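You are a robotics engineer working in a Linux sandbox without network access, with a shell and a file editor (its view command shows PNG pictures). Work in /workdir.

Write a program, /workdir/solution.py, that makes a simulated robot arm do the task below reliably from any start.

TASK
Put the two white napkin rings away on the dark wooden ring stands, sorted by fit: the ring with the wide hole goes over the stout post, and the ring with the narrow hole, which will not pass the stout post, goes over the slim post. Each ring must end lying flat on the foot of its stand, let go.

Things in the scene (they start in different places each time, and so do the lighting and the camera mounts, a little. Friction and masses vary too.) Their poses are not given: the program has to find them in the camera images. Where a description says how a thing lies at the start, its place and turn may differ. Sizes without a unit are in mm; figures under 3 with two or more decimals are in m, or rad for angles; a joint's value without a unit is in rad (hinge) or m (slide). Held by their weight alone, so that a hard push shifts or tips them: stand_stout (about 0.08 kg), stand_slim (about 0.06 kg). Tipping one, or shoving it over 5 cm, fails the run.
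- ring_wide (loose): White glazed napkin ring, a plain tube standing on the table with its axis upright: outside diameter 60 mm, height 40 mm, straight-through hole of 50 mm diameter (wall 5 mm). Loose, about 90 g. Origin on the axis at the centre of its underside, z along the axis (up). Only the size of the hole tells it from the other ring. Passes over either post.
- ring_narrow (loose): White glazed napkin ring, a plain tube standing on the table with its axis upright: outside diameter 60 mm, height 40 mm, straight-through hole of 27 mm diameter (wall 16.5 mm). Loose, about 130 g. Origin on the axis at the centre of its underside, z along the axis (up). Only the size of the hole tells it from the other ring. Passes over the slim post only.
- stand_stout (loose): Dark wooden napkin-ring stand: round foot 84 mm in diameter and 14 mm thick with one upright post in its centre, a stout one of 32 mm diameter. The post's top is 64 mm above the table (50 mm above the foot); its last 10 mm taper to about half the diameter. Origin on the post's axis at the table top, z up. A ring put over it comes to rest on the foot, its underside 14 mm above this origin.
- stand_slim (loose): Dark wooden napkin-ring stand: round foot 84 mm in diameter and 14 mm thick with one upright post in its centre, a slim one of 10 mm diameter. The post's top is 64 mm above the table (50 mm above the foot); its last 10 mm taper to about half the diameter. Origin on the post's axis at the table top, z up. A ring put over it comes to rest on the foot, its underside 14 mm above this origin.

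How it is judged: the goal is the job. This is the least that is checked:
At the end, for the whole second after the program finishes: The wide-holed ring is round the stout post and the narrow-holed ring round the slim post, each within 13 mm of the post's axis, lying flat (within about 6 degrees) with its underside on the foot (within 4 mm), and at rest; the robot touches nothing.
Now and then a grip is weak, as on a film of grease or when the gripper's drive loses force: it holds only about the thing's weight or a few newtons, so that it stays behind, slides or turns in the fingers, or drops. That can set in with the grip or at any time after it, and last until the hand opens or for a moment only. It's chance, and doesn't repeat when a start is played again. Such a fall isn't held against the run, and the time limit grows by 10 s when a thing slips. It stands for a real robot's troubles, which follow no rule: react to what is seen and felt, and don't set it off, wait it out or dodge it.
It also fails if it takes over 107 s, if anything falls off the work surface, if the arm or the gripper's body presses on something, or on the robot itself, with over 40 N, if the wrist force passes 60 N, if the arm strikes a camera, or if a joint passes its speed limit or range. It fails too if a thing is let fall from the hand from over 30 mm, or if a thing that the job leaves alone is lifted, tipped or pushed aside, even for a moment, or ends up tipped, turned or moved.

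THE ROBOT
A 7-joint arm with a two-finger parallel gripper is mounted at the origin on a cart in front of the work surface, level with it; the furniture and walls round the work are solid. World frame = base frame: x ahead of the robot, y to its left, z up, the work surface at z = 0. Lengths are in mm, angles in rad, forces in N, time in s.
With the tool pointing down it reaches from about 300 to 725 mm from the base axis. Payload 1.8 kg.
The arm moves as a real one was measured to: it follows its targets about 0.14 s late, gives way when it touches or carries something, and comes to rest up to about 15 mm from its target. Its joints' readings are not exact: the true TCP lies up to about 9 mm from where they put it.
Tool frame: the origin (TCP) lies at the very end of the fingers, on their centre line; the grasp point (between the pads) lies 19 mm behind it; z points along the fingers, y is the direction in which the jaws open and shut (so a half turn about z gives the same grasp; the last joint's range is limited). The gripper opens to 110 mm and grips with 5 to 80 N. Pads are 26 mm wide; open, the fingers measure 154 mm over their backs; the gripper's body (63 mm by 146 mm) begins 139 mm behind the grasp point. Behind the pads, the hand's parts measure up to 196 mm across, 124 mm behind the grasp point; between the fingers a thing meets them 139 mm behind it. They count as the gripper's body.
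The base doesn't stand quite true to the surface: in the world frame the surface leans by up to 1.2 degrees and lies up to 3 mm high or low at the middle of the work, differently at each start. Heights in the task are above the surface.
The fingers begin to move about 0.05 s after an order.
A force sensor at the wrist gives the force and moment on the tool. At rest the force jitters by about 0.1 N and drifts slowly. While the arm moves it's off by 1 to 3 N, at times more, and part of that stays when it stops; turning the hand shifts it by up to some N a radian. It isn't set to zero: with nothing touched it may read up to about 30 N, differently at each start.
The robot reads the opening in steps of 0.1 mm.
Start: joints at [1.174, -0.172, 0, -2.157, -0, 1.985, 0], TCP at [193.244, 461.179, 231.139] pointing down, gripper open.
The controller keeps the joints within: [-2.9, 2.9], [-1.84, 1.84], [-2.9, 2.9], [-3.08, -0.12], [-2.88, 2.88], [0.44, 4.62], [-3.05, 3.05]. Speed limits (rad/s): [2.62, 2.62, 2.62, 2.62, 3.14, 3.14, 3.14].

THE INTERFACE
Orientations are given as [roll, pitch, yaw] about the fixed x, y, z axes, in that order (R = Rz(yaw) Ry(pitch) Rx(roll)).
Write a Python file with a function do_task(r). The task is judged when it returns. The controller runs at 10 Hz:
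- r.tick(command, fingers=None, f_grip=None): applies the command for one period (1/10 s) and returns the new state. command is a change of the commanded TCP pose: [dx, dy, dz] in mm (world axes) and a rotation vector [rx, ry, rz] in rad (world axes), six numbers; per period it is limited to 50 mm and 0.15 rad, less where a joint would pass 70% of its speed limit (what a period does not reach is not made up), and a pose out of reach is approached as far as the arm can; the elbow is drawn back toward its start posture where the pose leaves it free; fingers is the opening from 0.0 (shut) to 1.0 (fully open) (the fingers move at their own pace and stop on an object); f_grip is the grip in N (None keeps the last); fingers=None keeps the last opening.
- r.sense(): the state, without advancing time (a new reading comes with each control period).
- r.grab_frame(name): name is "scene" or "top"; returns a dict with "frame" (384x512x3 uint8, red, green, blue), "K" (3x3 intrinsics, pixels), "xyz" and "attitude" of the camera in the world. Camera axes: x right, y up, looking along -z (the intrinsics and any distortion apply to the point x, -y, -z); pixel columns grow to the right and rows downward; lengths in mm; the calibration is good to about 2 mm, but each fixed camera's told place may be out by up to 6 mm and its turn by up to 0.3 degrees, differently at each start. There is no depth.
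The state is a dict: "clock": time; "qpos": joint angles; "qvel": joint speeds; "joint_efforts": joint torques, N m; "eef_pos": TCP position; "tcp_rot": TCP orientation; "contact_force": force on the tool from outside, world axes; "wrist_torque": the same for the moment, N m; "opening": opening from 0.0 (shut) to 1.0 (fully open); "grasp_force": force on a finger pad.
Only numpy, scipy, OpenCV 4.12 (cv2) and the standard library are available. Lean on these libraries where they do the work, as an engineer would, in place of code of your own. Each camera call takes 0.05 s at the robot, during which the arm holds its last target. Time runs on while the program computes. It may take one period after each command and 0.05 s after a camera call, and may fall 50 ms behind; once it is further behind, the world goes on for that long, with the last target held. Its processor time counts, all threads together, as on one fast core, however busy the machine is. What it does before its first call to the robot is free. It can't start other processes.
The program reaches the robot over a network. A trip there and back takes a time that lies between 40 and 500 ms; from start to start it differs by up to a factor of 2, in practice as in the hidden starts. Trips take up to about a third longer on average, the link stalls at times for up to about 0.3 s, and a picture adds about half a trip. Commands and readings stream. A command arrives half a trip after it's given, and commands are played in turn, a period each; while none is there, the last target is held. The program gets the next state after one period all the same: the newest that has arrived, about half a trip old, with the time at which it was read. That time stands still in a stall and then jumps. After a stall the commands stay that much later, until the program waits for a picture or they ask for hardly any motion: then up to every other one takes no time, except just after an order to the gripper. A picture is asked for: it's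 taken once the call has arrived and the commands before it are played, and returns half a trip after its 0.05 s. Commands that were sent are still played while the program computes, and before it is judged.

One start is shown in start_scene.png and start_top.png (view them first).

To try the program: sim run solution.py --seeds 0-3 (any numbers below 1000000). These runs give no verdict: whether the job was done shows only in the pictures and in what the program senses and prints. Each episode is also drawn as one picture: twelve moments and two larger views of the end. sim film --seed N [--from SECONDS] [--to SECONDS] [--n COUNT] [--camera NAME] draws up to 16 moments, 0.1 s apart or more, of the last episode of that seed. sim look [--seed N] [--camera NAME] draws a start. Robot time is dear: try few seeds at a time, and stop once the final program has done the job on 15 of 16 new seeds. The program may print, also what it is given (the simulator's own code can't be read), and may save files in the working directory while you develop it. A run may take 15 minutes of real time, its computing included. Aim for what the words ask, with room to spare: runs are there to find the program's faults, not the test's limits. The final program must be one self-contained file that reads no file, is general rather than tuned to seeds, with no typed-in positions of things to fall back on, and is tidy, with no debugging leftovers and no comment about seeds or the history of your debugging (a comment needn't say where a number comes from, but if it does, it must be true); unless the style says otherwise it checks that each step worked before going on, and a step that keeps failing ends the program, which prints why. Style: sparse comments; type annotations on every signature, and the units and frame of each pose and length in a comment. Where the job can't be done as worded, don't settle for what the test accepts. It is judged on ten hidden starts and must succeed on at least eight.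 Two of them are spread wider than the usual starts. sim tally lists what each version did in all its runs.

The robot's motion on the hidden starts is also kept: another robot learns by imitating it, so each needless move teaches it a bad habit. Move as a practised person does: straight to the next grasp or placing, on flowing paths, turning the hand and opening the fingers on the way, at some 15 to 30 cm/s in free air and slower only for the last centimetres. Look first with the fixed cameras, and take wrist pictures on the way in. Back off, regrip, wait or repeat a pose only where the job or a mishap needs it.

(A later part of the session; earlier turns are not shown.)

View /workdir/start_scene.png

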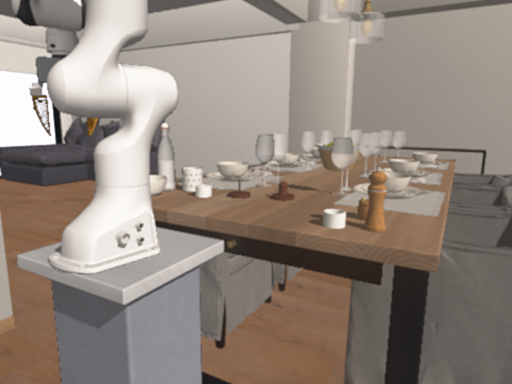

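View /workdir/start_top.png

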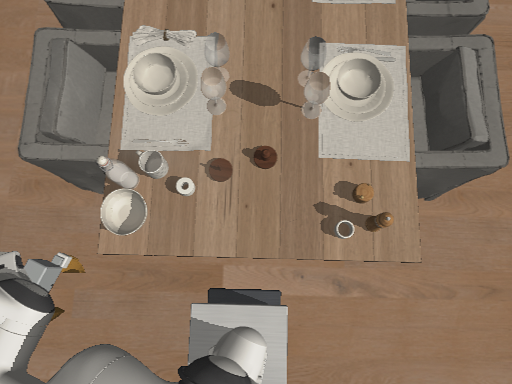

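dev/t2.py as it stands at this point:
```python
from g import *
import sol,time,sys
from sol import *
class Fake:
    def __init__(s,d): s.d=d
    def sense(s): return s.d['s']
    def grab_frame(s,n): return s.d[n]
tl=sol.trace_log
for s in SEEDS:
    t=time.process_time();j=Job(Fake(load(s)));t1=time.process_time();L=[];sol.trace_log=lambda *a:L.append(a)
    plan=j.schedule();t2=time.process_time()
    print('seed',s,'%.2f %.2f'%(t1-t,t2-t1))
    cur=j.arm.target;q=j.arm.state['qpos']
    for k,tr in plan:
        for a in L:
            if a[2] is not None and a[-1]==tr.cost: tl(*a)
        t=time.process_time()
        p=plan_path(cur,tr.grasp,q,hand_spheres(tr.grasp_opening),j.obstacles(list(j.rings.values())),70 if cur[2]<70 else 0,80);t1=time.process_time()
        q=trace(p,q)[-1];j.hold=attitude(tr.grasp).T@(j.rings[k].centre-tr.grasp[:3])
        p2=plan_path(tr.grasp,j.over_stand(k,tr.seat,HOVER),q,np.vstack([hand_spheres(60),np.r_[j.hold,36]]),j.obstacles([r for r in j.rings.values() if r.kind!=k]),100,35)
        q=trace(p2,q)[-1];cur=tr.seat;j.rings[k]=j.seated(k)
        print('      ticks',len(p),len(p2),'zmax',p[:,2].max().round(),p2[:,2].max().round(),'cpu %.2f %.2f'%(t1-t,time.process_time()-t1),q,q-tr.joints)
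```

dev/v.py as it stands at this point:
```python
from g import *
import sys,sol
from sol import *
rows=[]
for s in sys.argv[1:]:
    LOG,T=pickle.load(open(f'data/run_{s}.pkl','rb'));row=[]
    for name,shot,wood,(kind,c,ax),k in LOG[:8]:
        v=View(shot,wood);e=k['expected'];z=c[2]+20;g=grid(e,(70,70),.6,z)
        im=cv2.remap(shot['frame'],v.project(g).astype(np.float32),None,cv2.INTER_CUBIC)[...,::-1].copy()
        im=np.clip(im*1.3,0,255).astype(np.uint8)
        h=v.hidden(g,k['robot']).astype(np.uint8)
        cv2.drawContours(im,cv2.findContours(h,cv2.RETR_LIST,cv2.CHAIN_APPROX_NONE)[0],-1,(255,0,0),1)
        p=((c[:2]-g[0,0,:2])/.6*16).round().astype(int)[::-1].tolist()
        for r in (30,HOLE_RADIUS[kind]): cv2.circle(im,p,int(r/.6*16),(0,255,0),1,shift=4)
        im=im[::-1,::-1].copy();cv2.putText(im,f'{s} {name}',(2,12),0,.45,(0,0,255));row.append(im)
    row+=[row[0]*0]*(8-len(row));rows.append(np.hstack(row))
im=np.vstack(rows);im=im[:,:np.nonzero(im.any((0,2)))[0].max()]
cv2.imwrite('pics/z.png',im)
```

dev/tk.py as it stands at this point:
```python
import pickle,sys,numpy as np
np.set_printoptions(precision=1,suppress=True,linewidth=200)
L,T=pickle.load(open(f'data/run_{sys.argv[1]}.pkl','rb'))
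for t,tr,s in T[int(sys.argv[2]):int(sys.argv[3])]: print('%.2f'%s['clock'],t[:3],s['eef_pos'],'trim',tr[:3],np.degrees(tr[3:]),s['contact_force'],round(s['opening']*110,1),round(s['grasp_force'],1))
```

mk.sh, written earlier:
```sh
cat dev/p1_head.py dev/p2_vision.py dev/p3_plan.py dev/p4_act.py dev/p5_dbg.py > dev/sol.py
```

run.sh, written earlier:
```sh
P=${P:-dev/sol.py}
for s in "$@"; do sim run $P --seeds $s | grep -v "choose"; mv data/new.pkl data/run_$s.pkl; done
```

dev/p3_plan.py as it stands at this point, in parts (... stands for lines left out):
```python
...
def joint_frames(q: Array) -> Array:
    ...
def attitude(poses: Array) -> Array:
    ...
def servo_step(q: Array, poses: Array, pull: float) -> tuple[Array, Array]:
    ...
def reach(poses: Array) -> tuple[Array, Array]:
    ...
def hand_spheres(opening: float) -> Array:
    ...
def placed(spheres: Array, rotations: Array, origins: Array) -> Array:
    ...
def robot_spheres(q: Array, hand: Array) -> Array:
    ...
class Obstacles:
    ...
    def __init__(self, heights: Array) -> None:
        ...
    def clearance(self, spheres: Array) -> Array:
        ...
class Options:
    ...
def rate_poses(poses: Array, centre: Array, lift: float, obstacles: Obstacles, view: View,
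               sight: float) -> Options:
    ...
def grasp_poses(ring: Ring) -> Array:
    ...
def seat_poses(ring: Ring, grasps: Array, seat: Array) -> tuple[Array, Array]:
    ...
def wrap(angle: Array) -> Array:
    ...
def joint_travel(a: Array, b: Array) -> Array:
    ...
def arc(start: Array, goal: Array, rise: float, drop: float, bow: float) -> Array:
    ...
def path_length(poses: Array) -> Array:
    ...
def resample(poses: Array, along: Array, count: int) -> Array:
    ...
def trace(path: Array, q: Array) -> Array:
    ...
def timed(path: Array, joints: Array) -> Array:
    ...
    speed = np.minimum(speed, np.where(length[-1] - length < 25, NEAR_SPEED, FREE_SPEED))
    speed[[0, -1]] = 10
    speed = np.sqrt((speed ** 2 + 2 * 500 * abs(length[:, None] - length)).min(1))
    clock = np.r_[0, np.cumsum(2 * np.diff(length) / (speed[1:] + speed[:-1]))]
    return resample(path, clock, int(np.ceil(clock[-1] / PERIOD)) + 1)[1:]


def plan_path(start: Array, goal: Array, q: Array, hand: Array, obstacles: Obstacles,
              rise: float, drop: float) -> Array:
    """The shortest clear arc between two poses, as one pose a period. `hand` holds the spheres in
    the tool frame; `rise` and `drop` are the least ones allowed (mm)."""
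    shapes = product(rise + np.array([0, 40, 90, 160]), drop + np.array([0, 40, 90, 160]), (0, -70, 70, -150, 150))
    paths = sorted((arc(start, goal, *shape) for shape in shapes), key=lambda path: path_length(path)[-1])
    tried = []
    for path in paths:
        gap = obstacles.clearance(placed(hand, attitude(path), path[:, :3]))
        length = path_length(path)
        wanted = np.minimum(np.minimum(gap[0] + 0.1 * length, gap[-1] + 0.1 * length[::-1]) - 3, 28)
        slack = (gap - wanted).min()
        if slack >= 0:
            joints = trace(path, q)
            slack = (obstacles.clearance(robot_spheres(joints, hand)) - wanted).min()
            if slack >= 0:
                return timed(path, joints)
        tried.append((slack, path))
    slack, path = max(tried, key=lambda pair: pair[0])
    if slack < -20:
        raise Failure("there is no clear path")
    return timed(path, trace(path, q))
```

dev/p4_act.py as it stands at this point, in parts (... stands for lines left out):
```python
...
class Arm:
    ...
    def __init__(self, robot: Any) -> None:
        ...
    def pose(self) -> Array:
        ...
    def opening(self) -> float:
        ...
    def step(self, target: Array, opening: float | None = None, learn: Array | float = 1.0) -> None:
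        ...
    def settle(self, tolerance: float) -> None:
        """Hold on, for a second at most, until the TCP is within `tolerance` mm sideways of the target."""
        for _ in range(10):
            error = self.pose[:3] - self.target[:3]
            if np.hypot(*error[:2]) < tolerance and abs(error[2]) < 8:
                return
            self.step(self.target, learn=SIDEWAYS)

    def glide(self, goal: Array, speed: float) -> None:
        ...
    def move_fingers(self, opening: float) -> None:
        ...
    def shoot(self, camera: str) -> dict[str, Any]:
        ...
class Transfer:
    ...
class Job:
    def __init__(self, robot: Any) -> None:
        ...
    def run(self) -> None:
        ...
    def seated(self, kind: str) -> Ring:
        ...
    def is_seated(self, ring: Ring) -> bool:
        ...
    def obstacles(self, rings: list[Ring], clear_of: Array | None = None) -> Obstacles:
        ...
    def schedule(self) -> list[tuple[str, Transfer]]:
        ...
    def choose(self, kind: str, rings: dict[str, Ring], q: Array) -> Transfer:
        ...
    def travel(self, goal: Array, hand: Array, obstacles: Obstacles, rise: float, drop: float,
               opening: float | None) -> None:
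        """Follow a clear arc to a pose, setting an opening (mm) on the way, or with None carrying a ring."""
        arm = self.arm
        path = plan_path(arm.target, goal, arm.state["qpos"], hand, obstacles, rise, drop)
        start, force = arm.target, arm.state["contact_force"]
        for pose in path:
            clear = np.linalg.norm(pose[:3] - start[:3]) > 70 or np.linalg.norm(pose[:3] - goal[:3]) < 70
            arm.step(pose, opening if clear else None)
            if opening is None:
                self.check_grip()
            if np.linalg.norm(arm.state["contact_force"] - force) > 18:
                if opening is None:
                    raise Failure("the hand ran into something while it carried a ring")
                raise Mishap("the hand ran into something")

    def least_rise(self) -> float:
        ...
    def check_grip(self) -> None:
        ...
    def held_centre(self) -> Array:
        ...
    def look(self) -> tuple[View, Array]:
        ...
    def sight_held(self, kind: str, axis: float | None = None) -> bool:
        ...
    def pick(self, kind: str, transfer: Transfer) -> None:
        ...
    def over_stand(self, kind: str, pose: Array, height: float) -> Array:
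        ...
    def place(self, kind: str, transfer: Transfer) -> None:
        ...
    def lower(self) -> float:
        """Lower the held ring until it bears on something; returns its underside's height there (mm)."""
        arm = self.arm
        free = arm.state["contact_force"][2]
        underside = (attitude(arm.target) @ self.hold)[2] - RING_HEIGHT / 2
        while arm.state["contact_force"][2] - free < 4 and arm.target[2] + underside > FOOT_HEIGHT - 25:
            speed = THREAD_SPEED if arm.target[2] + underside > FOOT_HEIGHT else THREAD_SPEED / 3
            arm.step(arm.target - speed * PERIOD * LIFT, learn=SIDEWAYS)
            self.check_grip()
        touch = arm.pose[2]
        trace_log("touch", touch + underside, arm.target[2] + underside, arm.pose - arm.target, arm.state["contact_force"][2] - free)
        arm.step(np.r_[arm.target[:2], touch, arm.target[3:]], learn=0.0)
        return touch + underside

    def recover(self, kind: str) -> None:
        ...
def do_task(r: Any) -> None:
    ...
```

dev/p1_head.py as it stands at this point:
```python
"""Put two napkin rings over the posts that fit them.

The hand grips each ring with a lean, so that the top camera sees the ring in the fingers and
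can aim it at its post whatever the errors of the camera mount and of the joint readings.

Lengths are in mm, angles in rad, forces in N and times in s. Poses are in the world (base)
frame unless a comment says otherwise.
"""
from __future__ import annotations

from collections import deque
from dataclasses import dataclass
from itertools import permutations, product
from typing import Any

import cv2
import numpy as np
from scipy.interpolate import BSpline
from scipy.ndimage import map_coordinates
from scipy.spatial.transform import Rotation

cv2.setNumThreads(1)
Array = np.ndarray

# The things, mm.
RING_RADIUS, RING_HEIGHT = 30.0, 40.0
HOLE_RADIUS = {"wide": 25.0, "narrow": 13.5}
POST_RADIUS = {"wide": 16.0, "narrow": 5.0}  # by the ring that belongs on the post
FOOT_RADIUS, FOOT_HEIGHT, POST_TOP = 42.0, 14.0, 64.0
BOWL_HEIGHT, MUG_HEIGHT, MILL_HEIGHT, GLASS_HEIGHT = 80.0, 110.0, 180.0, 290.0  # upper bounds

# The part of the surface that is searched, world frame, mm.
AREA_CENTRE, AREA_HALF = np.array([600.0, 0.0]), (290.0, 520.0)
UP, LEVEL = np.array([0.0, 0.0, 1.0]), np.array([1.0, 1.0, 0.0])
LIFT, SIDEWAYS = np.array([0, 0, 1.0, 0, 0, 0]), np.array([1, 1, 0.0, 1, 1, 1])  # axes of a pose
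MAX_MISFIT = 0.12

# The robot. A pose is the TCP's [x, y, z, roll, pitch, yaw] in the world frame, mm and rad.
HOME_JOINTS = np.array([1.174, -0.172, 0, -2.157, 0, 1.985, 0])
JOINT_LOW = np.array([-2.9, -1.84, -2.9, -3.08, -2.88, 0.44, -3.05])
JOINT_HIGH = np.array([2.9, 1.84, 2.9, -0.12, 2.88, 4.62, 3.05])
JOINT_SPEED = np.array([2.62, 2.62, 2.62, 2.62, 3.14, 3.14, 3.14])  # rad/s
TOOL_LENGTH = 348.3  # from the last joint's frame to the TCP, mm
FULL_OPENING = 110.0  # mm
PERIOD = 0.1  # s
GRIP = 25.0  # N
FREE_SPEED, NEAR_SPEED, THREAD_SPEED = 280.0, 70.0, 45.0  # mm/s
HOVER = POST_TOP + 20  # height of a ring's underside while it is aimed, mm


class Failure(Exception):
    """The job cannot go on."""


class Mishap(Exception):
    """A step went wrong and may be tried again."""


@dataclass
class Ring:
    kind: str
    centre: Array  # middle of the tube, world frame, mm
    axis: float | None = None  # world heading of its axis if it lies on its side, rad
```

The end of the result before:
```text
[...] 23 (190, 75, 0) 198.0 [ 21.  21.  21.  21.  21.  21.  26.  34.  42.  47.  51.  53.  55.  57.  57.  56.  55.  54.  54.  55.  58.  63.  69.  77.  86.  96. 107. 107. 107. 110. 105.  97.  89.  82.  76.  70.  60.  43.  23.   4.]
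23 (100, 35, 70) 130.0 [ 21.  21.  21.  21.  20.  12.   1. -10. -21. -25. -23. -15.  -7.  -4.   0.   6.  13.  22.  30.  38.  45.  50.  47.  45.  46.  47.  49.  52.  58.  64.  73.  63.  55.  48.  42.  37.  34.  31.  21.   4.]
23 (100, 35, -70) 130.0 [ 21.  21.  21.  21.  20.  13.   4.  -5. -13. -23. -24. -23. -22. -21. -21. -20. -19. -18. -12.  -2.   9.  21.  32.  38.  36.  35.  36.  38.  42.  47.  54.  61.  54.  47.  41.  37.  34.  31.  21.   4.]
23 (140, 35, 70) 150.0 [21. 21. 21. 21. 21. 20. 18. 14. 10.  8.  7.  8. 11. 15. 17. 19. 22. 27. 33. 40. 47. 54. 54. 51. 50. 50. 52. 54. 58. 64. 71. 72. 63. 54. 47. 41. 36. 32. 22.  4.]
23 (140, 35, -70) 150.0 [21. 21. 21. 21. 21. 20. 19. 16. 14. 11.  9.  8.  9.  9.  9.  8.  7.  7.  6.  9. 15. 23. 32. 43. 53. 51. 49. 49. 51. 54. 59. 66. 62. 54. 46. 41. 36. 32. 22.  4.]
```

```bash
cd /workdir; python3 - <<'E'
s=open('dev/p3_plan.py').read()
a=s.index("    tried = []")
s=s[:a]+'''    tried = []
    for path in paths:
        slack = spare_room(path, obstacles.clearance(placed(hand, attitude(path), path[:, :3])))
        if slack >= 0:
            joints = trace(path, q)
            slack = spare_room(path, obstacles.clearance(robot_spheres(joints, hand)))
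            if slack >= 0:
                return timed(path, joints)
        tried.append((slack, path))
    slack, path = max(tried, key=lambda pair: pair[0] - 0.02 * path_length(pair[1])[-1])
    if slack < -20:
        raise Failure("there is no clear path")
    return timed(path, trace(path, q))


'''
s=s.replace('''def plan_path''','''def spare_room(path: Array, gaps: Array) -> float:
    """Least excess (mm) of a path's gaps over those wanted: 28 mm, or less near a cramped end."""
    wanted = [gaps[end] - 3 + 0.2 * np.linalg.norm(path[:, :2] - path[end, :2], axis=1) for end in (0, -1)]
    return float((gaps - np.minimum(np.minimum(*wanted), 28)).min())


def plan_path''')
open('dev/p3_plan.py','w').write(s)
s=open('dev/p4_act.py').read()
s=s.replace('''        """Hold on, for a second at most, until the TCP is within `tolerance` mm sideways of the target."""
        for _ in range(10):
            error = self.pose[:3] - self.target[:3]
            if np.hypot(*error[:2]) < tolerance and abs(error[2]) < 8:
                return
''','''        """Hold on, for a second at most, until the TCP is near the target and the trim that is
        under way will bring it within `tolerance` mm sideways."""
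        for _ in range(10):
            error = self.pose - self.target
            coming = error + self.trim - self.history[3][1]
            if np.hypot(*coming[:2]) < tolerance and np.hypot(*error[:2]) < 2 * tolerance and abs(error[2]) < 12:
                return
''')
s=s.replace('''            clear = np.linalg.norm(pose[:3] - start[:3]) > 70 or np.linalg.norm(pose[:3] - goal[:3]) < 70
            arm.step(pose, opening if clear else None)''','''            arriving = np.linalg.norm(pose[:3] - goal[:3]) < 70
            clear = arriving or np.linalg.norm(pose[:3] - start[:3]) > 70
            arm.step(pose, opening if clear else None, learn=float(arriving))''')
s=s.replace("FOOT_HEIGHT - 25","FOOT_HEIGHT - 32")
open('dev/p4_act.py','w').write(s)
E
sed -i 's/^MAX_MISFIT = 0.12/MAX_MISFIT = 0.17/' dev/p1_head.py; sh dev/mk.sh; OMP_NUM_THREADS=1 python3 dev/t2.py | grep ticks | cut -c1-52 | paste - -; sh dev/run.sh 23 33 14 21; python3 dev/v.py 23 33 14 21
```

View /workdir/pics/z.png

```text
      ticks 27 18 zmax 229.0 130.0 cpu 0.03 0.04 [ 0	      ticks 23 20 zmax 98.0 132.0 cpu 0.03 0.04 [ 0.
      ticks 27 23 zmax 229.0 134.0 cpu 0.03 0.04 [ 0	      ticks 27 23 zmax 101.0 134.0 cpu 0.03 0.04 [ 0
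      ticks 30 21 zmax 229.0 130.0 cpu 0.03 0.04 [ 0	      ticks 20 21 zmax 98.0 132.0 cpu 0.03 0.04 [ 0.
      ticks 25 22 zmax 229.0 130.0 cpu 0.03 0.04 [ 0	      ticks 19 23 zmax 98.0 132.0 cpu 0.03 0.04 [ 0.
      ticks 30 21 zmax 229.0 132.0 cpu 0.03 0.04 [ 0	      ticks 19 26 zmax 100.0 134.0 cpu 0.03 0.03 [ 0
      ticks 30 18 zmax 229.0 132.0 cpu 0.03 0.04 [ 0	      ticks 21 18 zmax 100.0 134.0 cpu 0.03 0.04 [ 0
      ticks 28 27 zmax 229.0 132.0 cpu 0.03 0.04 [-0	      ticks 19 20 zmax 100.0 132.0 cpu 0.03 0.04 [ 0
      ticks 24 25 zmax 229.0 132.0 cpu 0.03 0.04 [ 0	      ticks 20 23 zmax 100.0 134.0 cpu 0.03 0.04 [ 0
      ticks 31 26 zmax 229.0 132.0 cpu 0.03 0.04 [ 0	      ticks 22 35 zmax 100.0 134.0 cpu 0.03 0.04 [ 0
      ticks 25 18 zmax 229.0 130.0 cpu 0.03 0.04 [ 0	      ticks 28 20 zmax 98.0 132.0 cpu 0.03 0.04 [ 0.
      ticks 27 25 zmax 229.0 130.0 cpu 0.03 0.04 [ 0	      ticks 19 23 zmax 98.0 132.0 cpu 0.03 0.04 [ 0.
      ticks 31 22 zmax 229.0 132.0 cpu 0.04 0.04 [ 0	      ticks 21 30 zmax 100.0 134.0 cpu 0.04 0.04 [ 0
      ticks 27 22 zmax 229.0 132.0 cpu 0.03 0.04 [ 0	      ticks 24 17 zmax 100.0 134.0 cpu 0.03 0.03 [ 0
      ticks 35 35 zmax 230.0 190.0 cpu 0.03 0.05 [-0	      ticks 20 20 zmax 98.0 132.0 cpu 0.03 0.04 [ 0.
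      ticks 27 19 zmax 229.0 132.0 cpu 0.03 0.04 [ 0	      ticks 29 18 zmax 100.0 134.0 cpu 0.03 0.04 [ 0
      ticks 40 29 zmax 230.0 134.0 cpu 0.03 0.05 [ 0	      ticks 22 23 zmax 101.0 134.0 cpu 0.03 0.04 [-0
      ticks 29 18 zmax 229.0 130.0 cpu 0.03 0.04 [ 0	      ticks 23 20 zmax 99.0 134.0 cpu 0.03 0.04 [-0.
      ticks 29 31 zmax 229.0 192.0 cpu 0.03 0.05 [ 0	      ticks 20 19 zmax 100.0 132.0 cpu 0.04 0.04 [ 0
      ticks 29 20 zmax 229.0 132.0 cpu 0.04 0.04 [ 0	      ticks 22 30 zmax 100.0 132.0 cpu 0.04 0.04 [ 0
      ticks 23 23 zmax 229.0 130.0 cpu 0.04 0.04 [ 0	      ticks 19 18 zmax 98.0 132.0 cpu 0.03 0.04 [ 0.
seed 23: ran (24.33 s, 0.52 s of it while the program computed)
  peaks (forces smoothed over 0.04 s; joint_speed as a share of its limit): {'wrist_N': 6.41, 'joint_speed': 0.39}
  printed:
    5.5 sight wide [0. 0. 0.] 100.0 [-0.2  1.   0.1  0.4  0.1] 56.6
    9.6 sight wide [-12.  -9.   0.] 5.3 [ 5.3  8.4  0.5  0.7 -1.5] 56.6
    12.1 touch 20.3 7.0 [ 0.2 -0.4 13.3 -0.   0.5] 5.9
    13.1 seated wide [3. 0. 0.] 4.5 88.0
    16.2 sight narrow [-2.  0.  0.] 10.4 [ 0.1 -0.1  2.3 -0.1  0.7] 57.3
    18.6 sight narrow [3. 3. 0.] 10.2 [-2.2 -0.5  0.3 -0.1 -1. ] 57.3
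    21.2 touch 12.4 -2.0 [ 0.1 -0.5 14.4  0.3  0.4] 4.7
    22.1 seated narrow [-3. -2.  0.] 7.1 88.0
    end 22.7583
seed 23 drawn, picture: /workdir/pics/film_27_23.png
1 run
seed 33: ran (25.02 s, 0.45 s of it while the program computed)
  peaks (forces smoothed over 0.04 s; joint_speed as a share of its limit): {'wrist_N': 5.15, 'joint_speed': 0.28}
  printed:
    5.7 sight narrow [-3. -3.  0.] 8.7 [1.7 0.2 1.  0.1 0.1] 56.4
    9.5 sight narrow [-1. -1.  0.] 8.1 [ 1.6  4.2 -2.8  1.1  0.8] 56.4
    11.7 touch 14.2 4.0 [ 2.2  2.4 10.2 -0.7 -0.4] 10.3
    12.7 seated narrow [2. 3. 0.] 6.1 88.0
    16.1 sight wide [-2.  1.  0.] 3.9 [-0.6 -1.3  2.   0.2 -0. ] 57.7
    18.5 sight wide [5. 0. 0.] 3.2 [ 1.3 -0.1  3.4 -0.2 -0. ] 57.7
    21.6 touch 11.7 1.0 [-0.5  1.5 10.7 -0.2 -0.2] 5.3
    22.6 seated wide [-4.  2.  0.] 1.8 88.0
    end 23.325
seed 33 drawn, picture: /workdir/pics/film_28_33.png
1 run
seed 14: ran (24.42 s, 0.54 s of it while the program computed)
  peaks (forces smoothed over 0.04 s; joint_speed as a share of its limit): {'wrist_N': 6.01, 'joint_speed': 0.33}
  printed:
    5.2 sight narrow [-7.  0.  0.] 5.0 [ 0.5  0.2  0.5 -0.1  0.2] 57.5
    8.3 sight narrow [0. 1. 0.] 5.4 [ 0.4  1.9 -2.7  0.9  0.4] 57.5
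    10.4 touch 17.1 4.0 [ 2.3  1.5 13.1 -0.3 -0.2] 4.5
    11.2 seated narrow [3. 1. 0.] 3.5 88.0
    14.3 sight wide [-2.  1.  0.] 3.1 [-1.6  1.   1.8 -0.1  0.1] 57.4
    18.2 sight wide [8. 1. 0.] 3.8 [ -6.6 -11.5  -1.4  -0.5  -0.3] 57.4
    21.3 touch 14.4 -2.0 [ 3.6  0.9 16.4  0.5  0. ] 4.2
    22.3 seated wide [5. 1. 0.] 2.4 88.0
    end 22.875
seed 14 drawn, picture: /workdir/pics/film_29_14.png
1 run
seed 21: ran (25.76 s, 1.18 s of it while the program computed)
  peaks (forces smoothed over 0.04 s; joint_speed as a share of its limit): {'wrist_N': 5.13, 'joint_speed': 0.4}
  printed:
    4.5 sight wide [-1. -1.  0.] 4.1 [-2.2  0.7  0.  -0.2  0.8] 57.6
    wide ring: the grip is not firm
    5.1 lost wide Ring(kind='wide', centre=array([529.9, 185.9,  20. ]), axis=None)
    8.0 sight wide [-3. -2.  0.] 3.8 [-0.3  0.2  1.   0.2  0.3] 56.5
    10.8 sight wide [ 5. -3.  0.] 5.9 [-0.3 10.  -3.  -0.9 -1.6] 56.5
    13.8 touch 14.0 1.0 [-2.8 -1.3 13.   0.2  0.2] 4.8
    14.7 seated wide [-3. -1.  0.] 7.7 88.0
    18.1 sight narrow [-3.  1.  0.] 3.3 [-0.3  0.2  5.1  0.  -0.3] 56.4
    20.2 sight narrow [ 2. -2.  0.] 3.7 [-4.3  3.1 -3.7 -0.8  0.1] 56.4
    22.8 touch 14.7 -2.0 [ 3.2 -1.8 16.7  0.6 -0. ] 4.4
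    23.6 seated narrow [2. 0. 0.] 2.8 88.0
    end 24.225
seed 21 drawn, picture: /workdir/pics/film_30_21.png
1 run
```

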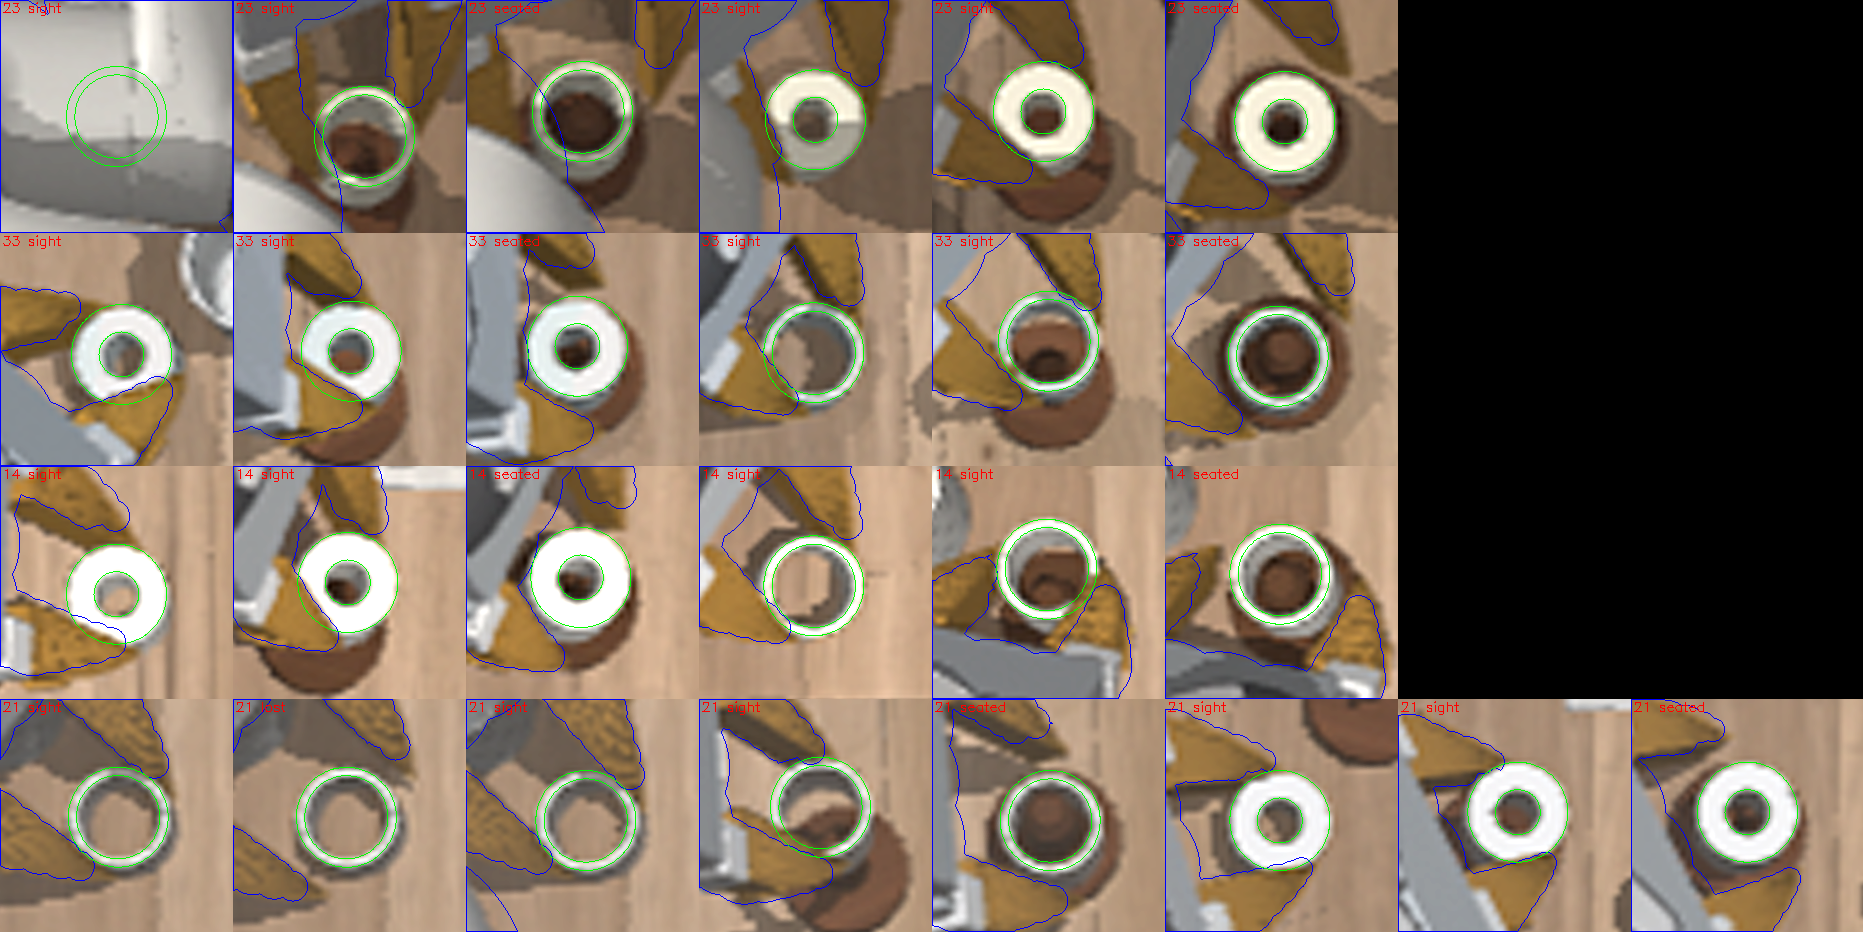

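```bash
cd /workdir; python3 dev/tk.py 21 24 125
```

```text
3.46 [527.9 179.8  24.7] [521.3 177.4  59.1] trim [0. 0. 0.] [0. 0. 0.] [-2.6  3.1 -0.5] 102.2 0.0
3.57 [527.9 179.8  20.7] [522.4 176.7  41.6] trim [0. 0. 0.] [0. 0. 0.] [-2.4  3.5 -1.3] 102.2 0.0
3.66 [527.9 179.8  16.8] [521.4 178.2  30.2] trim [ 2.6  0.6 -0.1] [-0.1 -0.   0.1] [-3.6  1.9 -1.4] 102.2 0.0
3.77 [527.9 179.8  16.8] [520.2 180.   22.3] trim [ 4.7  0.3 -0.1] [-0.3 -0.1  0. ] [-2.8  2.8 -1.1] 102.2 0.0
3.85 [527.9 179.8  16.8] [520.  180.8  19.6] trim [ 4.7  0.3 -0.1] [-0.3 -0.1  0. ] [-3.5  2.3 -0.8] 102.2 0.0
3.97 [527.9 179.8  16.8] [520.7 181.1  17.8] trim [ 4.7  0.3 -0.1] [-0.3 -0.1  0. ] [-3.   2.9  0.1] 102.2 0.0
4.07 [527.9 179.8  16.8] [521.7 180.8  17. ] trim [ 4.7  0.3 -0.1] [-0.3 -0.1  0. ] [-3.3  2.4 -0.2] 101.6 0.0
4.56 [527.9 179.8  16.8] [525.8 180.7  16.8] trim [ 4.7  0.3 -0.1] [-0.3 -0.1  0. ] [-3.   2.5 -0.4] 58.0 1.7
4.66 [527.9 179.8  16.8] [525.8 180.7  16.8] trim [ 4.7  0.3 -0.1] [-0.3 -0.1  0. ] [-3.2  2.8 -0.6] 58.0 1.7
4.72 [527.9 179.8  16.8] [525.8 180.7  16.8] trim [ 4.7  0.3 -0.1] [-0.3 -0.1  0. ] [-3.3  2.7 -0.3] 58.0 1.7
5.99 [527.9 179.8  20. ] [526.  181.   16.4] trim [ 5.4 -0.2  0.1] [-0.6  0.  -0.4] [-2.9  2.7 -0.3] 86.0 0.0
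6.08 [527.9 179.8  27.4] [526.  181.   16.4] trim [ 5.9 -0.4  0.2] [-0.7  0.1 -0.6] [-3.   2.8 -0.3] 86.0 0.0
6.18 [527.7 180.   35.2] [526.1 181.   16.4] trim [ 6.1 -0.6  0.2] [-0.8  0.1 -0.7] [-3.3  3.1 -0.5] 89.0 0.0
6.30 [527.3 180.7  36.5] [527.1 181.2  17. ] trim [ 5.8 -0.8  0. ] [-0.8  0.2 -0.8] [-4.   2.8 -1.1] 102.9 0.0
6.40 [526.8 181.4  36.5] [529.3 181.5  18.9] trim [ 4.8 -1.  -0.1] [-0.7  0.2 -0.7] [-3.7  3.3 -1.2] 104.2 0.0
6.50 [526.5 181.9  36.1] [530.6 181.5  22.8] trim [ 3.7 -1.2 -0. ] [-0.5  0.2 -0.4] [-3.1  2.9 -0.2] 104.3 0.0
6.60 [526.3 182.2  32.6] [531.7 180.3  28.2] trim [ 2.8 -1.   0.9] [-0.3  0.2  0.1] [-2.2  4.3  0.1] 104.3 0.0
6.69 [526.2 182.2  26.2] [532.4 178.2  32.7] trim [2.  0.2 2.1] [ 0.   0.1 -0. ] [-3.4  2.1  0.3] 104.3 0.0
6.78 [526.2 182.2  20. ] [532.  176.6  35.7] trim [1.6 1.7 1.7] [ 0.3  0.  -0.3] [-3.4  2.3 -0. ] 104.3 0.0
6.90 [526.2 182.2  16.8] [531.4 175.2  36. ] trim [1.3 3.3 1.1] [ 0.4  0.1 -0.4] [-2.7  3.1 -0.4] 104.3 0.0
6.99 [526.2 182.2  16.8] [530.5 174.2  33.5] trim [1.1 4.7 1.1] [ 0.5  0.1 -0.6] [-2.8  2.9 -0.9] 104.3 0.0
7.06 [526.2 182.2  16.8] [528.9 173.9  30.7] trim [1.1 5.6 1.1] [ 0.5  0.1 -0.8] [-2.4  2.4 -1.2] 104.3 0.0
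7.20 [526.2 182.2  16.8] [525.2 175.3  23.4] trim [2.2 5.7 1.1] [ 0.4 -0.1 -0.8] [-2.9  3.2 -0.8] 104.3 0.0
7.30 [526.2 182.2  16.8] [523.8 176.8  19.5] trim [2.2 5.7 1.1] [ 0.4 -0.1 -0.8] [-2.2  2.5 -1.9] 104.3 0.0
7.38 [526.2 182.2  16.8] [523.6 178.2  17.7] trim [2.2 5.7 1.1] [ 0.4 -0.1 -0.8] [-2.6  2.1 -0.3] 104.3 0.0
7.39 [526.2 182.2  16.8] [523.6 178.4  17.6] trim [2.2 5.7 1.1] [ 0.4 -0.1 -0.8] [-2.4  2.1 -0.6] 104.3 0.0
8.15 [526.2 182.2  22.2] [525.9 182.4  17.8] trim [2.2 5.7 1.1] [ 0.4 -0.1 -0.8] [-3.   2.4 -0.4] 56.5 25.0
8.24 [526.2 182.2  28.3] [525.9 182.5  17.8] trim [2.2 5.7 1.1] [ 0.4 -0.1 -0.8] [-3.   2.4 -0.2] 56.5 25.0
8.35 [526.2 182.2  41. ] [526.  182.5  17.9] trim [2.2 5.7 1.1] [ 0.4 -0.1 -0.8] [-3.1  2.4 -0.9] 56.5 25.0
8.45 [526.2 182.2  58.1] [526.7 183.2  18.3] trim [2.2 5.7 1.1] [ 0.4 -0.1 -0.8] [-3.4  2.2 -1.5] 56.5 25.0
8.54 [526.4 182.1  79.2] [528.1 184.2  19.7] trim [2.2 5.7 1.1] [ 0.4 -0.1 -0.8] [-3.2  2.7 -1.4] 56.5 25.0
8.64 [530.  179.1  97.3] [529.2 185.   24.5] trim [2.2 5.7 1.1] [ 0.4 -0.1 -0.8] [-2.8  2.2 -3.5] 56.5 25.0
8.74 [538.7 171.8 109.8] [529.9 185.8  34.8] trim [2.2 5.7 1.1] [ 0.4 -0.1 -0.8] [-3.3  2.3 -3.8] 56.5 25.0
8.83 [551.9 160.8 117.7] [530.3 186.7  49.9] trim [2.2 5.7 1.1] [ 0.4 -0.1 -0.8] [-3.5  1.7 -3.1] 56.5 25.0
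8.94 [567.5 147.8 121.6] [531.7 187.9  72.4] trim [2.2 5.7 1.1] [ 0.4 -0.1 -0.8] [-2.9  2.3 -1.5] 56.5 25.0
9.04 [583.3 134.5 123.4] [536.7 185.5  92.6] trim [2.2 5.7 1.1] [ 0.4 -0.1 -0.8] [-3.6  2.3 -0.6] 56.5 25.0
9.14 [599.2 121.3 125.3] [546.3 177.9 107.9] trim [2.2 5.7 1.1] [ 0.4 -0.1 -0.8] [-3.8  5.6  0.6] 56.5 25.0
9.24 [615.1 108.  127.1] [559.2 166.1 116.7] trim [2.2 5.7 1.1] [ 0.4 -0.1 -0.8] [-3.   5.3 -1.2] 56.5 25.0
9.34 [631.   94.8 128.9] [571.2 151.2 121.8] trim [2.2 5.7 1.1] [ 0.4 -0.1 -0.8] [-4.2  3.   0.5] 56.5 25.0
9.43 [646.8  81.5 130.8] [583.7 137.8 124.2] trim [2.2 5.7 1.1] [ 0.4 -0.1 -0.8] [-2.3  2.7 -1.1] 56.5 25.0
9.53 [662.3  68.6 132.4] [596.4 125.8 125.2] trim [2.2 5.7 1.1] [ 0.4 -0.1 -0.8] [-1.1  3.3 -0.8] 56.5 25.0
9.64 [675.5  57.5 132.8] [614.1 111.3 126. ] trim [2.2 5.7 1.1] [ 0.4 -0.1 -0.8] [-2.3  3.8 -1. ] 56.5 25.0
9.74 [686.   48.8 131.6] [630.3  99.2 127.1] trim [2.2 5.7 1.1] [ 0.4 -0.1 -0.8] [-3.3  4.  -1. ] 56.5 25.0
9.84 [693.1  42.9 127.9] [647.1  87.  128.8] trim [2.2 5.7 1.1] [ 0.4 -0.1 -0.8] [-1.9  2.3 -1.4] 56.5 25.0
9.94 [696.2  40.3 121. ] [663.2  75.2 130.7] trim [2.2 5.7 1.1] [ 0.4 -0.1 -0.8] [-1.5  0.9 -3.2] 56.5 25.0
10.05 [696.2  40.3 114.2] [678.2  63.8 131.8] trim [2.2 5.7 1.1] [ 0.4 -0.1 -0.8] [-1.5  3.2 -1. ] 56.5 25.0
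10.13 [696.2  40.3 109.2] [687.2  56.7 131. ] trim [2.2 5.7 1.1] [ 0.4 -0.1 -0.8] [-2.8  0.8  0.1] 56.5 25.0
10.23 [696.2  40.3 105.4] [693.9  51.  127.4] trim [2.2 5.7 1.1] [ 0.4 -0.1 -0.8] [-2.3  1.5  0.2] 56.5 25.0
10.33 [696.2  40.3 101.5] [696.3  48.8 121. ] trim [0.3 3.8 4.2] [ 0.3  0.2 -0.3] [-2.7  2.3 -0.2] 56.5 25.0
10.85 [693.6  41.8  99. ] [695.8  50.3  98.1] trim [1.2 0.6 4.3] [0.  0.4 0.1] [-3.   2.9 -1. ] 56.5 25.0
10.92 [691.   43.3  96.4] [695.9  50.4  98.1] trim [ 1.7 -1.4  4.4] [-0.1  0.5  0.3] [-3.   2.9 -1.2] 56.5 25.0
11.05 [691.   43.3  96.4] [696.1  50.4  98.1] trim [ 1.9 -2.6  4.4] [-0.2  0.6  0.5] [-3.3  2.8 -0.8] 56.5 25.0
11.15 [691.   43.3  96.4] [697.   50.   97.5] trim [ 0.7 -2.5  4.4] [-0.2  0.6  0.5] [-2.8  2.7 -1.1] 56.5 25.0
11.23 [691.   43.3  96.4] [698.   49.5  95.3] trim [-1.1 -1.9  4.4] [-0.1  0.6  0.4] [-3.3  2.9 -1.5] 56.5 25.0
11.36 [691.   43.3  96.4] [698.1  47.9  91.2] trim [-3.4 -1.4  4.4] [-0.1  0.6  0.4] [-2.6  2.7 -1.4] 56.5 25.0
11.46 [691.   43.3  96.4] [697.7  46.2  89.5] trim [-4.2 -1.8  4.4] [-0.1  0.6  0.4] [-3.2  2.9 -1.7] 56.5 25.0
11.55 [691.   43.3  96.4] [697.   45.2  89.2] trim [-4.2 -2.4  4.4] [-0.2  0.7  0.6] [-2.7  2.8 -1.3] 56.5 25.0
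11.66 [691.   43.3  96.4] [695.6  44.9  90. ] trim [-3.6 -3.1  4.4] [-0.3  0.7  0.7] [-2.6  2.9 -1.8] 56.5 25.0
11.76 [691.   43.3  91.9] [694.1  45.2  90.8] trim [-3.1 -3.6  4.4] [-0.4  0.7  0.7] [-3.   2.9 -1.2] 56.5 25.0
11.83 [691.   43.3  87.4] [693.   45.6  91.3] trim [-3.1 -3.8  4.4] [-0.4  0.7  0.7] [-2.6  2.6 -1.1] 56.5 25.0
11.94 [691.   43.3  82.9] [691.9  45.8  91.6] trim [-3.5 -3.9  4.4] [-0.3  0.7  0.6] [-3.1  2.9 -0.8] 56.5 25.0
12.04 [691.   43.3  78.4] [691.7  45.7  90.5] trim [-4.  -4.   4.4] [-0.3  0.7  0.6] [-3.1  3.5 -0.2] 56.5 25.0
12.13 [691.   43.3  73.9] [691.6  45.2  87.9] trim [-4.4 -4.1  4.4] [-0.3  0.8  0.6] [-2.7  2.5 -0.8] 56.5 25.0
12.22 [691.   43.3  69.4] [690.9  44.4  84.5] trim [-4.  -4.1  4.4] [-0.3  0.8  0.6] [-3.1  3.1 -1.2] 56.5 25.0
12.36 [691.   43.3  64.9] [689.1  43.2  79.5] trim [-2.9 -3.9  4.4] [-0.4  0.9  0.5] [-3.   2.4 -1.1] 56.5 25.0
12.45 [691.   43.3  60.4] [687.8  42.8  76.5] trim [-1.6 -3.6  4.4] [-0.5  1.   0.4] [-3.1  2.2 -1.1] 56.5 25.0
12.55 [691.   43.3  55.9] [686.4  42.6  73.4] trim [-0.5 -3.4  4.4] [-0.6  1.   0.2] [-3.   3.  -0.9] 56.5 25.0
12.64 [691.   43.3  51.4] [685.5  42.6  70.5] trim [ 0.3 -3.4  4.4] [-0.7  1.   0. ] [-3.6  2.7 -1.4] 56.5 25.0
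12.76 [691.   43.3  46.9] [685.3  42.7  66. ] trim [ 0.7 -3.4  4.4] [-0.7  1.1 -0.2] [-3.   2.9 -0.7] 56.5 25.0
12.84 [691.   43.3  42.4] [685.8  42.8  62.3] trim [ 0.9 -3.5  4.4] [-0.8  1.1 -0.3] [-2.5  2.6 -0.8] 56.5 25.0
12.95 [691.   43.3  37.9] [686.4  42.9  57. ] trim [ 1.3 -3.5  4.4] [-0.8  1.1 -0.4] [-3.5  3.3 -0.2] 56.5 25.0
13.06 [691.   43.3  33.4] [686.8  42.9  51.5] trim [ 1.8 -3.4  4.4] [-0.9  1.2 -0.5] [-2.7  2.4 -1.1] 56.5 25.0
13.15 [691.   43.3  28.9] [686.9  42.8  47. ] trim [ 2.5 -3.2  4.4] [-0.9  1.2 -0.5] [-2.8  3.  -1. ] 56.5 25.0
13.23 [691.   43.3  27.4] [687.   42.6  43.1] trim [ 3.3 -3.   4.4] [-1.   1.2 -0.6] [-3.   2.3 -0.5] 56.5 25.0
13.32 [691.   43.3  25.9] [687.   42.4  39.3] trim [ 3.8 -2.8  4.4] [-1.   1.2 -0.6] [-2.8  2.8 -1.5] 56.5 25.0
13.42 [691.   43.3  24.4] [687.2  42.4  34.9] trim [ 4.2 -2.7  4.4] [-1.1  1.2 -0.7] [-2.8  3.2 -1.3] 56.5 25.0
13.56 [691.   43.3  22.9] [687.7  42.   31.6] trim [ 4.4 -2.5  4.4] [-1.   1.1 -0.7] [-2.9  2.7  0.6] 56.5 25.0
13.65 [691.   43.3  21.4] [687.9  42.1  31.5] trim [ 4.6 -2.3  4.4] [-1.   1.1 -0.7] [-3.1  2.8  1.3] 56.5 25.0
13.75 [691.   43.3  19.9] [688.1  42.   31.5] trim [ 4.9 -2.2  4.4] [-1.   1.  -0.8] [-3.4  2.9  1.9] 56.5 25.0
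13.85 [691.   43.3  18.4] [688.2  42.   31.4] trim [ 5.4 -1.9  4.4] [-1.   1.  -0.8] [-3.4  2.9  2.9] 56.5 25.0
13.94 [691.   43.3  31.4] [688.2  41.9  31.4] trim [ 5.4 -1.9  4.4] [-1.   1.  -0.8] [-3.5  3.2  3.7] 56.5 25.0
14.05 [691.   43.3  31.4] [688.2  41.9  31.4] trim [ 5.4 -1.9  4.4] [-1.   1.  -0.8] [-3.9  3.1  4.5] 56.5 25.0
14.15 [691.   43.3  31.4] [688.3  41.9  31.4] trim [ 5.4 -1.9  4.4] [-1.   1.  -0.8] [-3.8  2.8  4.1] 56.5 25.0
14.23 [691.   43.3  31.4] [688.6  41.8  31.7] trim [ 5.4 -1.9  4.4] [-1.   1.  -0.8] [-2.8  2.6 -0.9] 56.5 25.0
14.82 [691.   43.3  36.9] [690.9  41.2  33.8] trim [ 5.4 -1.9  4.4] [-1.   1.  -0.8] [-3.   2.8 -0.6] 88.0 0.0
14.90 [691.   43.3  42.8] [690.9  41.2  33.8] trim [ 5.4 -1.9  4.4] [-1.   1.  -0.8] [-3.   2.9 -0.2] 88.0 0.0
15.01 [691.   43.3  55.5] [691.   41.2  33.9] trim [ 5.4 -1.9  4.4] [-1.   1.  -0.8] [-3.   2.9 -0.6] 88.0 0.0
15.09 [691.   43.3  72.3] [691.9  41.3  34.6] trim [ 5.4 -1.9  4.4] [-1.   1.  -0.8] [-3.4  3.  -0.6] 88.0 0.0
15.22 [689.1  41.4  88.2] [694.8  41.6  37.7] trim [ 5.4 -1.9  4.4] [-1.   1.  -0.8] [-3.4  2.9 -0.9] 88.0 0.0
15.31 [681.9  33.9  99. ] [696.9  41.3  43. ] trim [ 5.4 -1.9  4.4] [-1.   1.  -0.8] [-2.9  3.7 -2.1] 88.0 0.0
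15.39 [669.6  21.3 105. ] [698.3  41.1  51.7] trim [ 5.4 -1.9  4.4] [-1.   1.  -0.8] [-3.2  1.7 -1.5] 88.0 0.0
15.51 [654.2   5.4 107.2] [699.6  40.6  69.4] trim [ 5.4 -1.9  4.4] [-1.   1.  -0.8] [-2.7  3.   0.2] 88.0 0.0
15.62 [637.5 -11.8 106.8] [699.5  38.7  86.9] trim [ 5.4 -1.9  4.4] [-1.   1.  -0.8] [-1.4  3.7  0.3] 91.0 0.0
15.71 [619.8 -30.  105.8] [696.7  32.4  98.8] trim [ 5.4 -1.9  4.4] [-1.   1.  -0.8] [0.9 4.3 1.9] 101.0 0.0
15.80 [601.4 -48.9 104.7] [688.7  19.8 106.1] trim [ 5.4 -1.9  4.4] [-1.   1.  -0.8] [-1.2  4.6  2.1] 102.5 0.0
15.91 [583.  -67.9 103.6] [675.4   0.4 108.8] trim [ 5.4 -1.9  4.4] [-1.   1.  -0.8] [-2.3  4.1  0.4] 102.8 0.0
16.02 [564.6 -86.9 102.5] [658.2 -21.6 107.6] trim [ 5.4 -1.9  4.4] [-1.   1.  -0.8] [-2.5  3.  -1.6] 102.8 0.0
16.12 [ 546.1 -105.8  101.5] [639.8 -42.5 105.6] trim [ 5.4 -1.9  4.4] [-1.   1.  -0.8] [-2.9  2.9 -0.9] 102.8 0.0
16.22 [ 528.  -124.5   99.4] [620.1 -63.1 104.1] trim [ 5.4 -1.9  4.4] [-1.   1.  -0.8] [-2.2  4.4 -1.5] 102.8 0.0
16.29 [ 512.4 -140.5   94.5] [604.9 -78.  103.4] trim [ 5.4 -1.9  4.4] [-1.   1.  -0.8] [-1.6  2.9 -3.1] 102.8 0.0
16.41 [ 501.1 -152.2   86. ] [ 581.5 -100.6  102.2] trim [ 5.4 -1.9  4.4] [-1.   1.  -0.8] [-2.8  2.  -0.8] 102.8 0.0
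```

```bash
cd /workdir; cat > dev/ar.py <<'E'
import pickle,glob,numpy as np
np.set_printoptions(precision=1,suppress=True,linewidth=200)
R={'pick':[],'hover':[]}
for f in sorted(glob.glob('data/run_*.pkl')):
    L,T=pickle.load(open(f,'rb'));P=np.array([t[0] for t in T]);clk=np.array([t[2]['clock'] for t in T])
    for i in range(12,len(T)-1):
        if clk[i+1]-clk[i]>0.35 and 50<T[i+1][2]['opening']*110<62:
            kind='hover' if P[i,2]>70 else 'pick'
            j=i
            while j>0 and np.linalg.norm(P[j,:2]-P[i,:2])<40:j-=1
            d=P[i,:2]-P[j,:2];d/=np.linalg.norm(d);r=P[i,:2]/np.linalg.norm(P[i,:2]);t=np.array([-r[1],r[0]])
            e=T[i+1][2]['eef_pos']-P[i,:3]-T[i][1][:3]
            R[kind].append([d@r,d@t,e[:2]@r,e[:2]@t,e[2]])
for k,v in R.items():
    v=np.array(v);print(k);print(v)
    for c,d in((2,0),(3,1)):
        A=np.c_[v[:,d],np.ones(len(v))];x=np.linalg.lstsq(A,v[:,c],rcond=None)[0];print(x,np.std(v[:,c]-A@x),np.sqrt(np.mean(v[:,c]**2)))
E
python3 dev/ar.py
```

```text
pick
[[ 0.5 -0.9 -3.6 -1.2  0.7]
 [ 0.1 -1.  -2.5  3.  -0.3]
 [ 0.4 -0.9 -5.2  2.9 -0.4]
 [-0.3 -1.  -3.5  1.3 -0.2]
 [ 0.6 -0.8 -6.3  2.4  0.1]
 [-0.8 -0.6 -6.   2.8  0.1]
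 [ 0.5 -0.9 -6.2  2.7  0.1]
 [ 0.5 -0.8 -4.1 -4.4 -0.1]
 [-0.4 -0.9 -7.4  0.8  1.1]
 [ 0.8 -0.6 -7.  -0.4 -0.7]
 [-0.8 -0.7 -1.5  4.6 -1.3]
 [ 0.8 -0.6 -7.6  0.7  0.7]
 [-0.6 -0.8 -0.5 -2.5 -0.5]]
[-2.  -4.5] 1.9242883067711485 5.227320529051171
[0.8 1.6] 2.4391564331550613 2.626121664198634
hover
[[  0.9  -0.3  -5.9   4.2  -5. ]
 [  0.8   0.6  -9.5   5.  -11.1]
 [  0.9  -0.4 -11.2   1.6  -9.4]
 [  0.8   0.6  -9.9   2.8  -9.8]
 [  0.4  -0.9  -7.7  -2.5  -3.3]
 [  0.6   0.8 -12.3  -4.7  -8.2]
 [  0.7  -0.7  -0.3   6.2  -7.6]
 [  1.   -0.3 -12.2   0.8  -8.6]
 [  0.5  -0.9   0.    5.2  -6.1]
 [  0.1   1.   -1.4   5.5  -3.9]
 [  0.5  -0.8  -7.3  -0.1  -4. ]
 [ -0.3   1.    5.3   0.5  -1.2]]
[-11.3   0.6] 3.595723007951249 8.123946417749123
[-0.1  2. ] 3.252856287839908 3.8418262606358216
```

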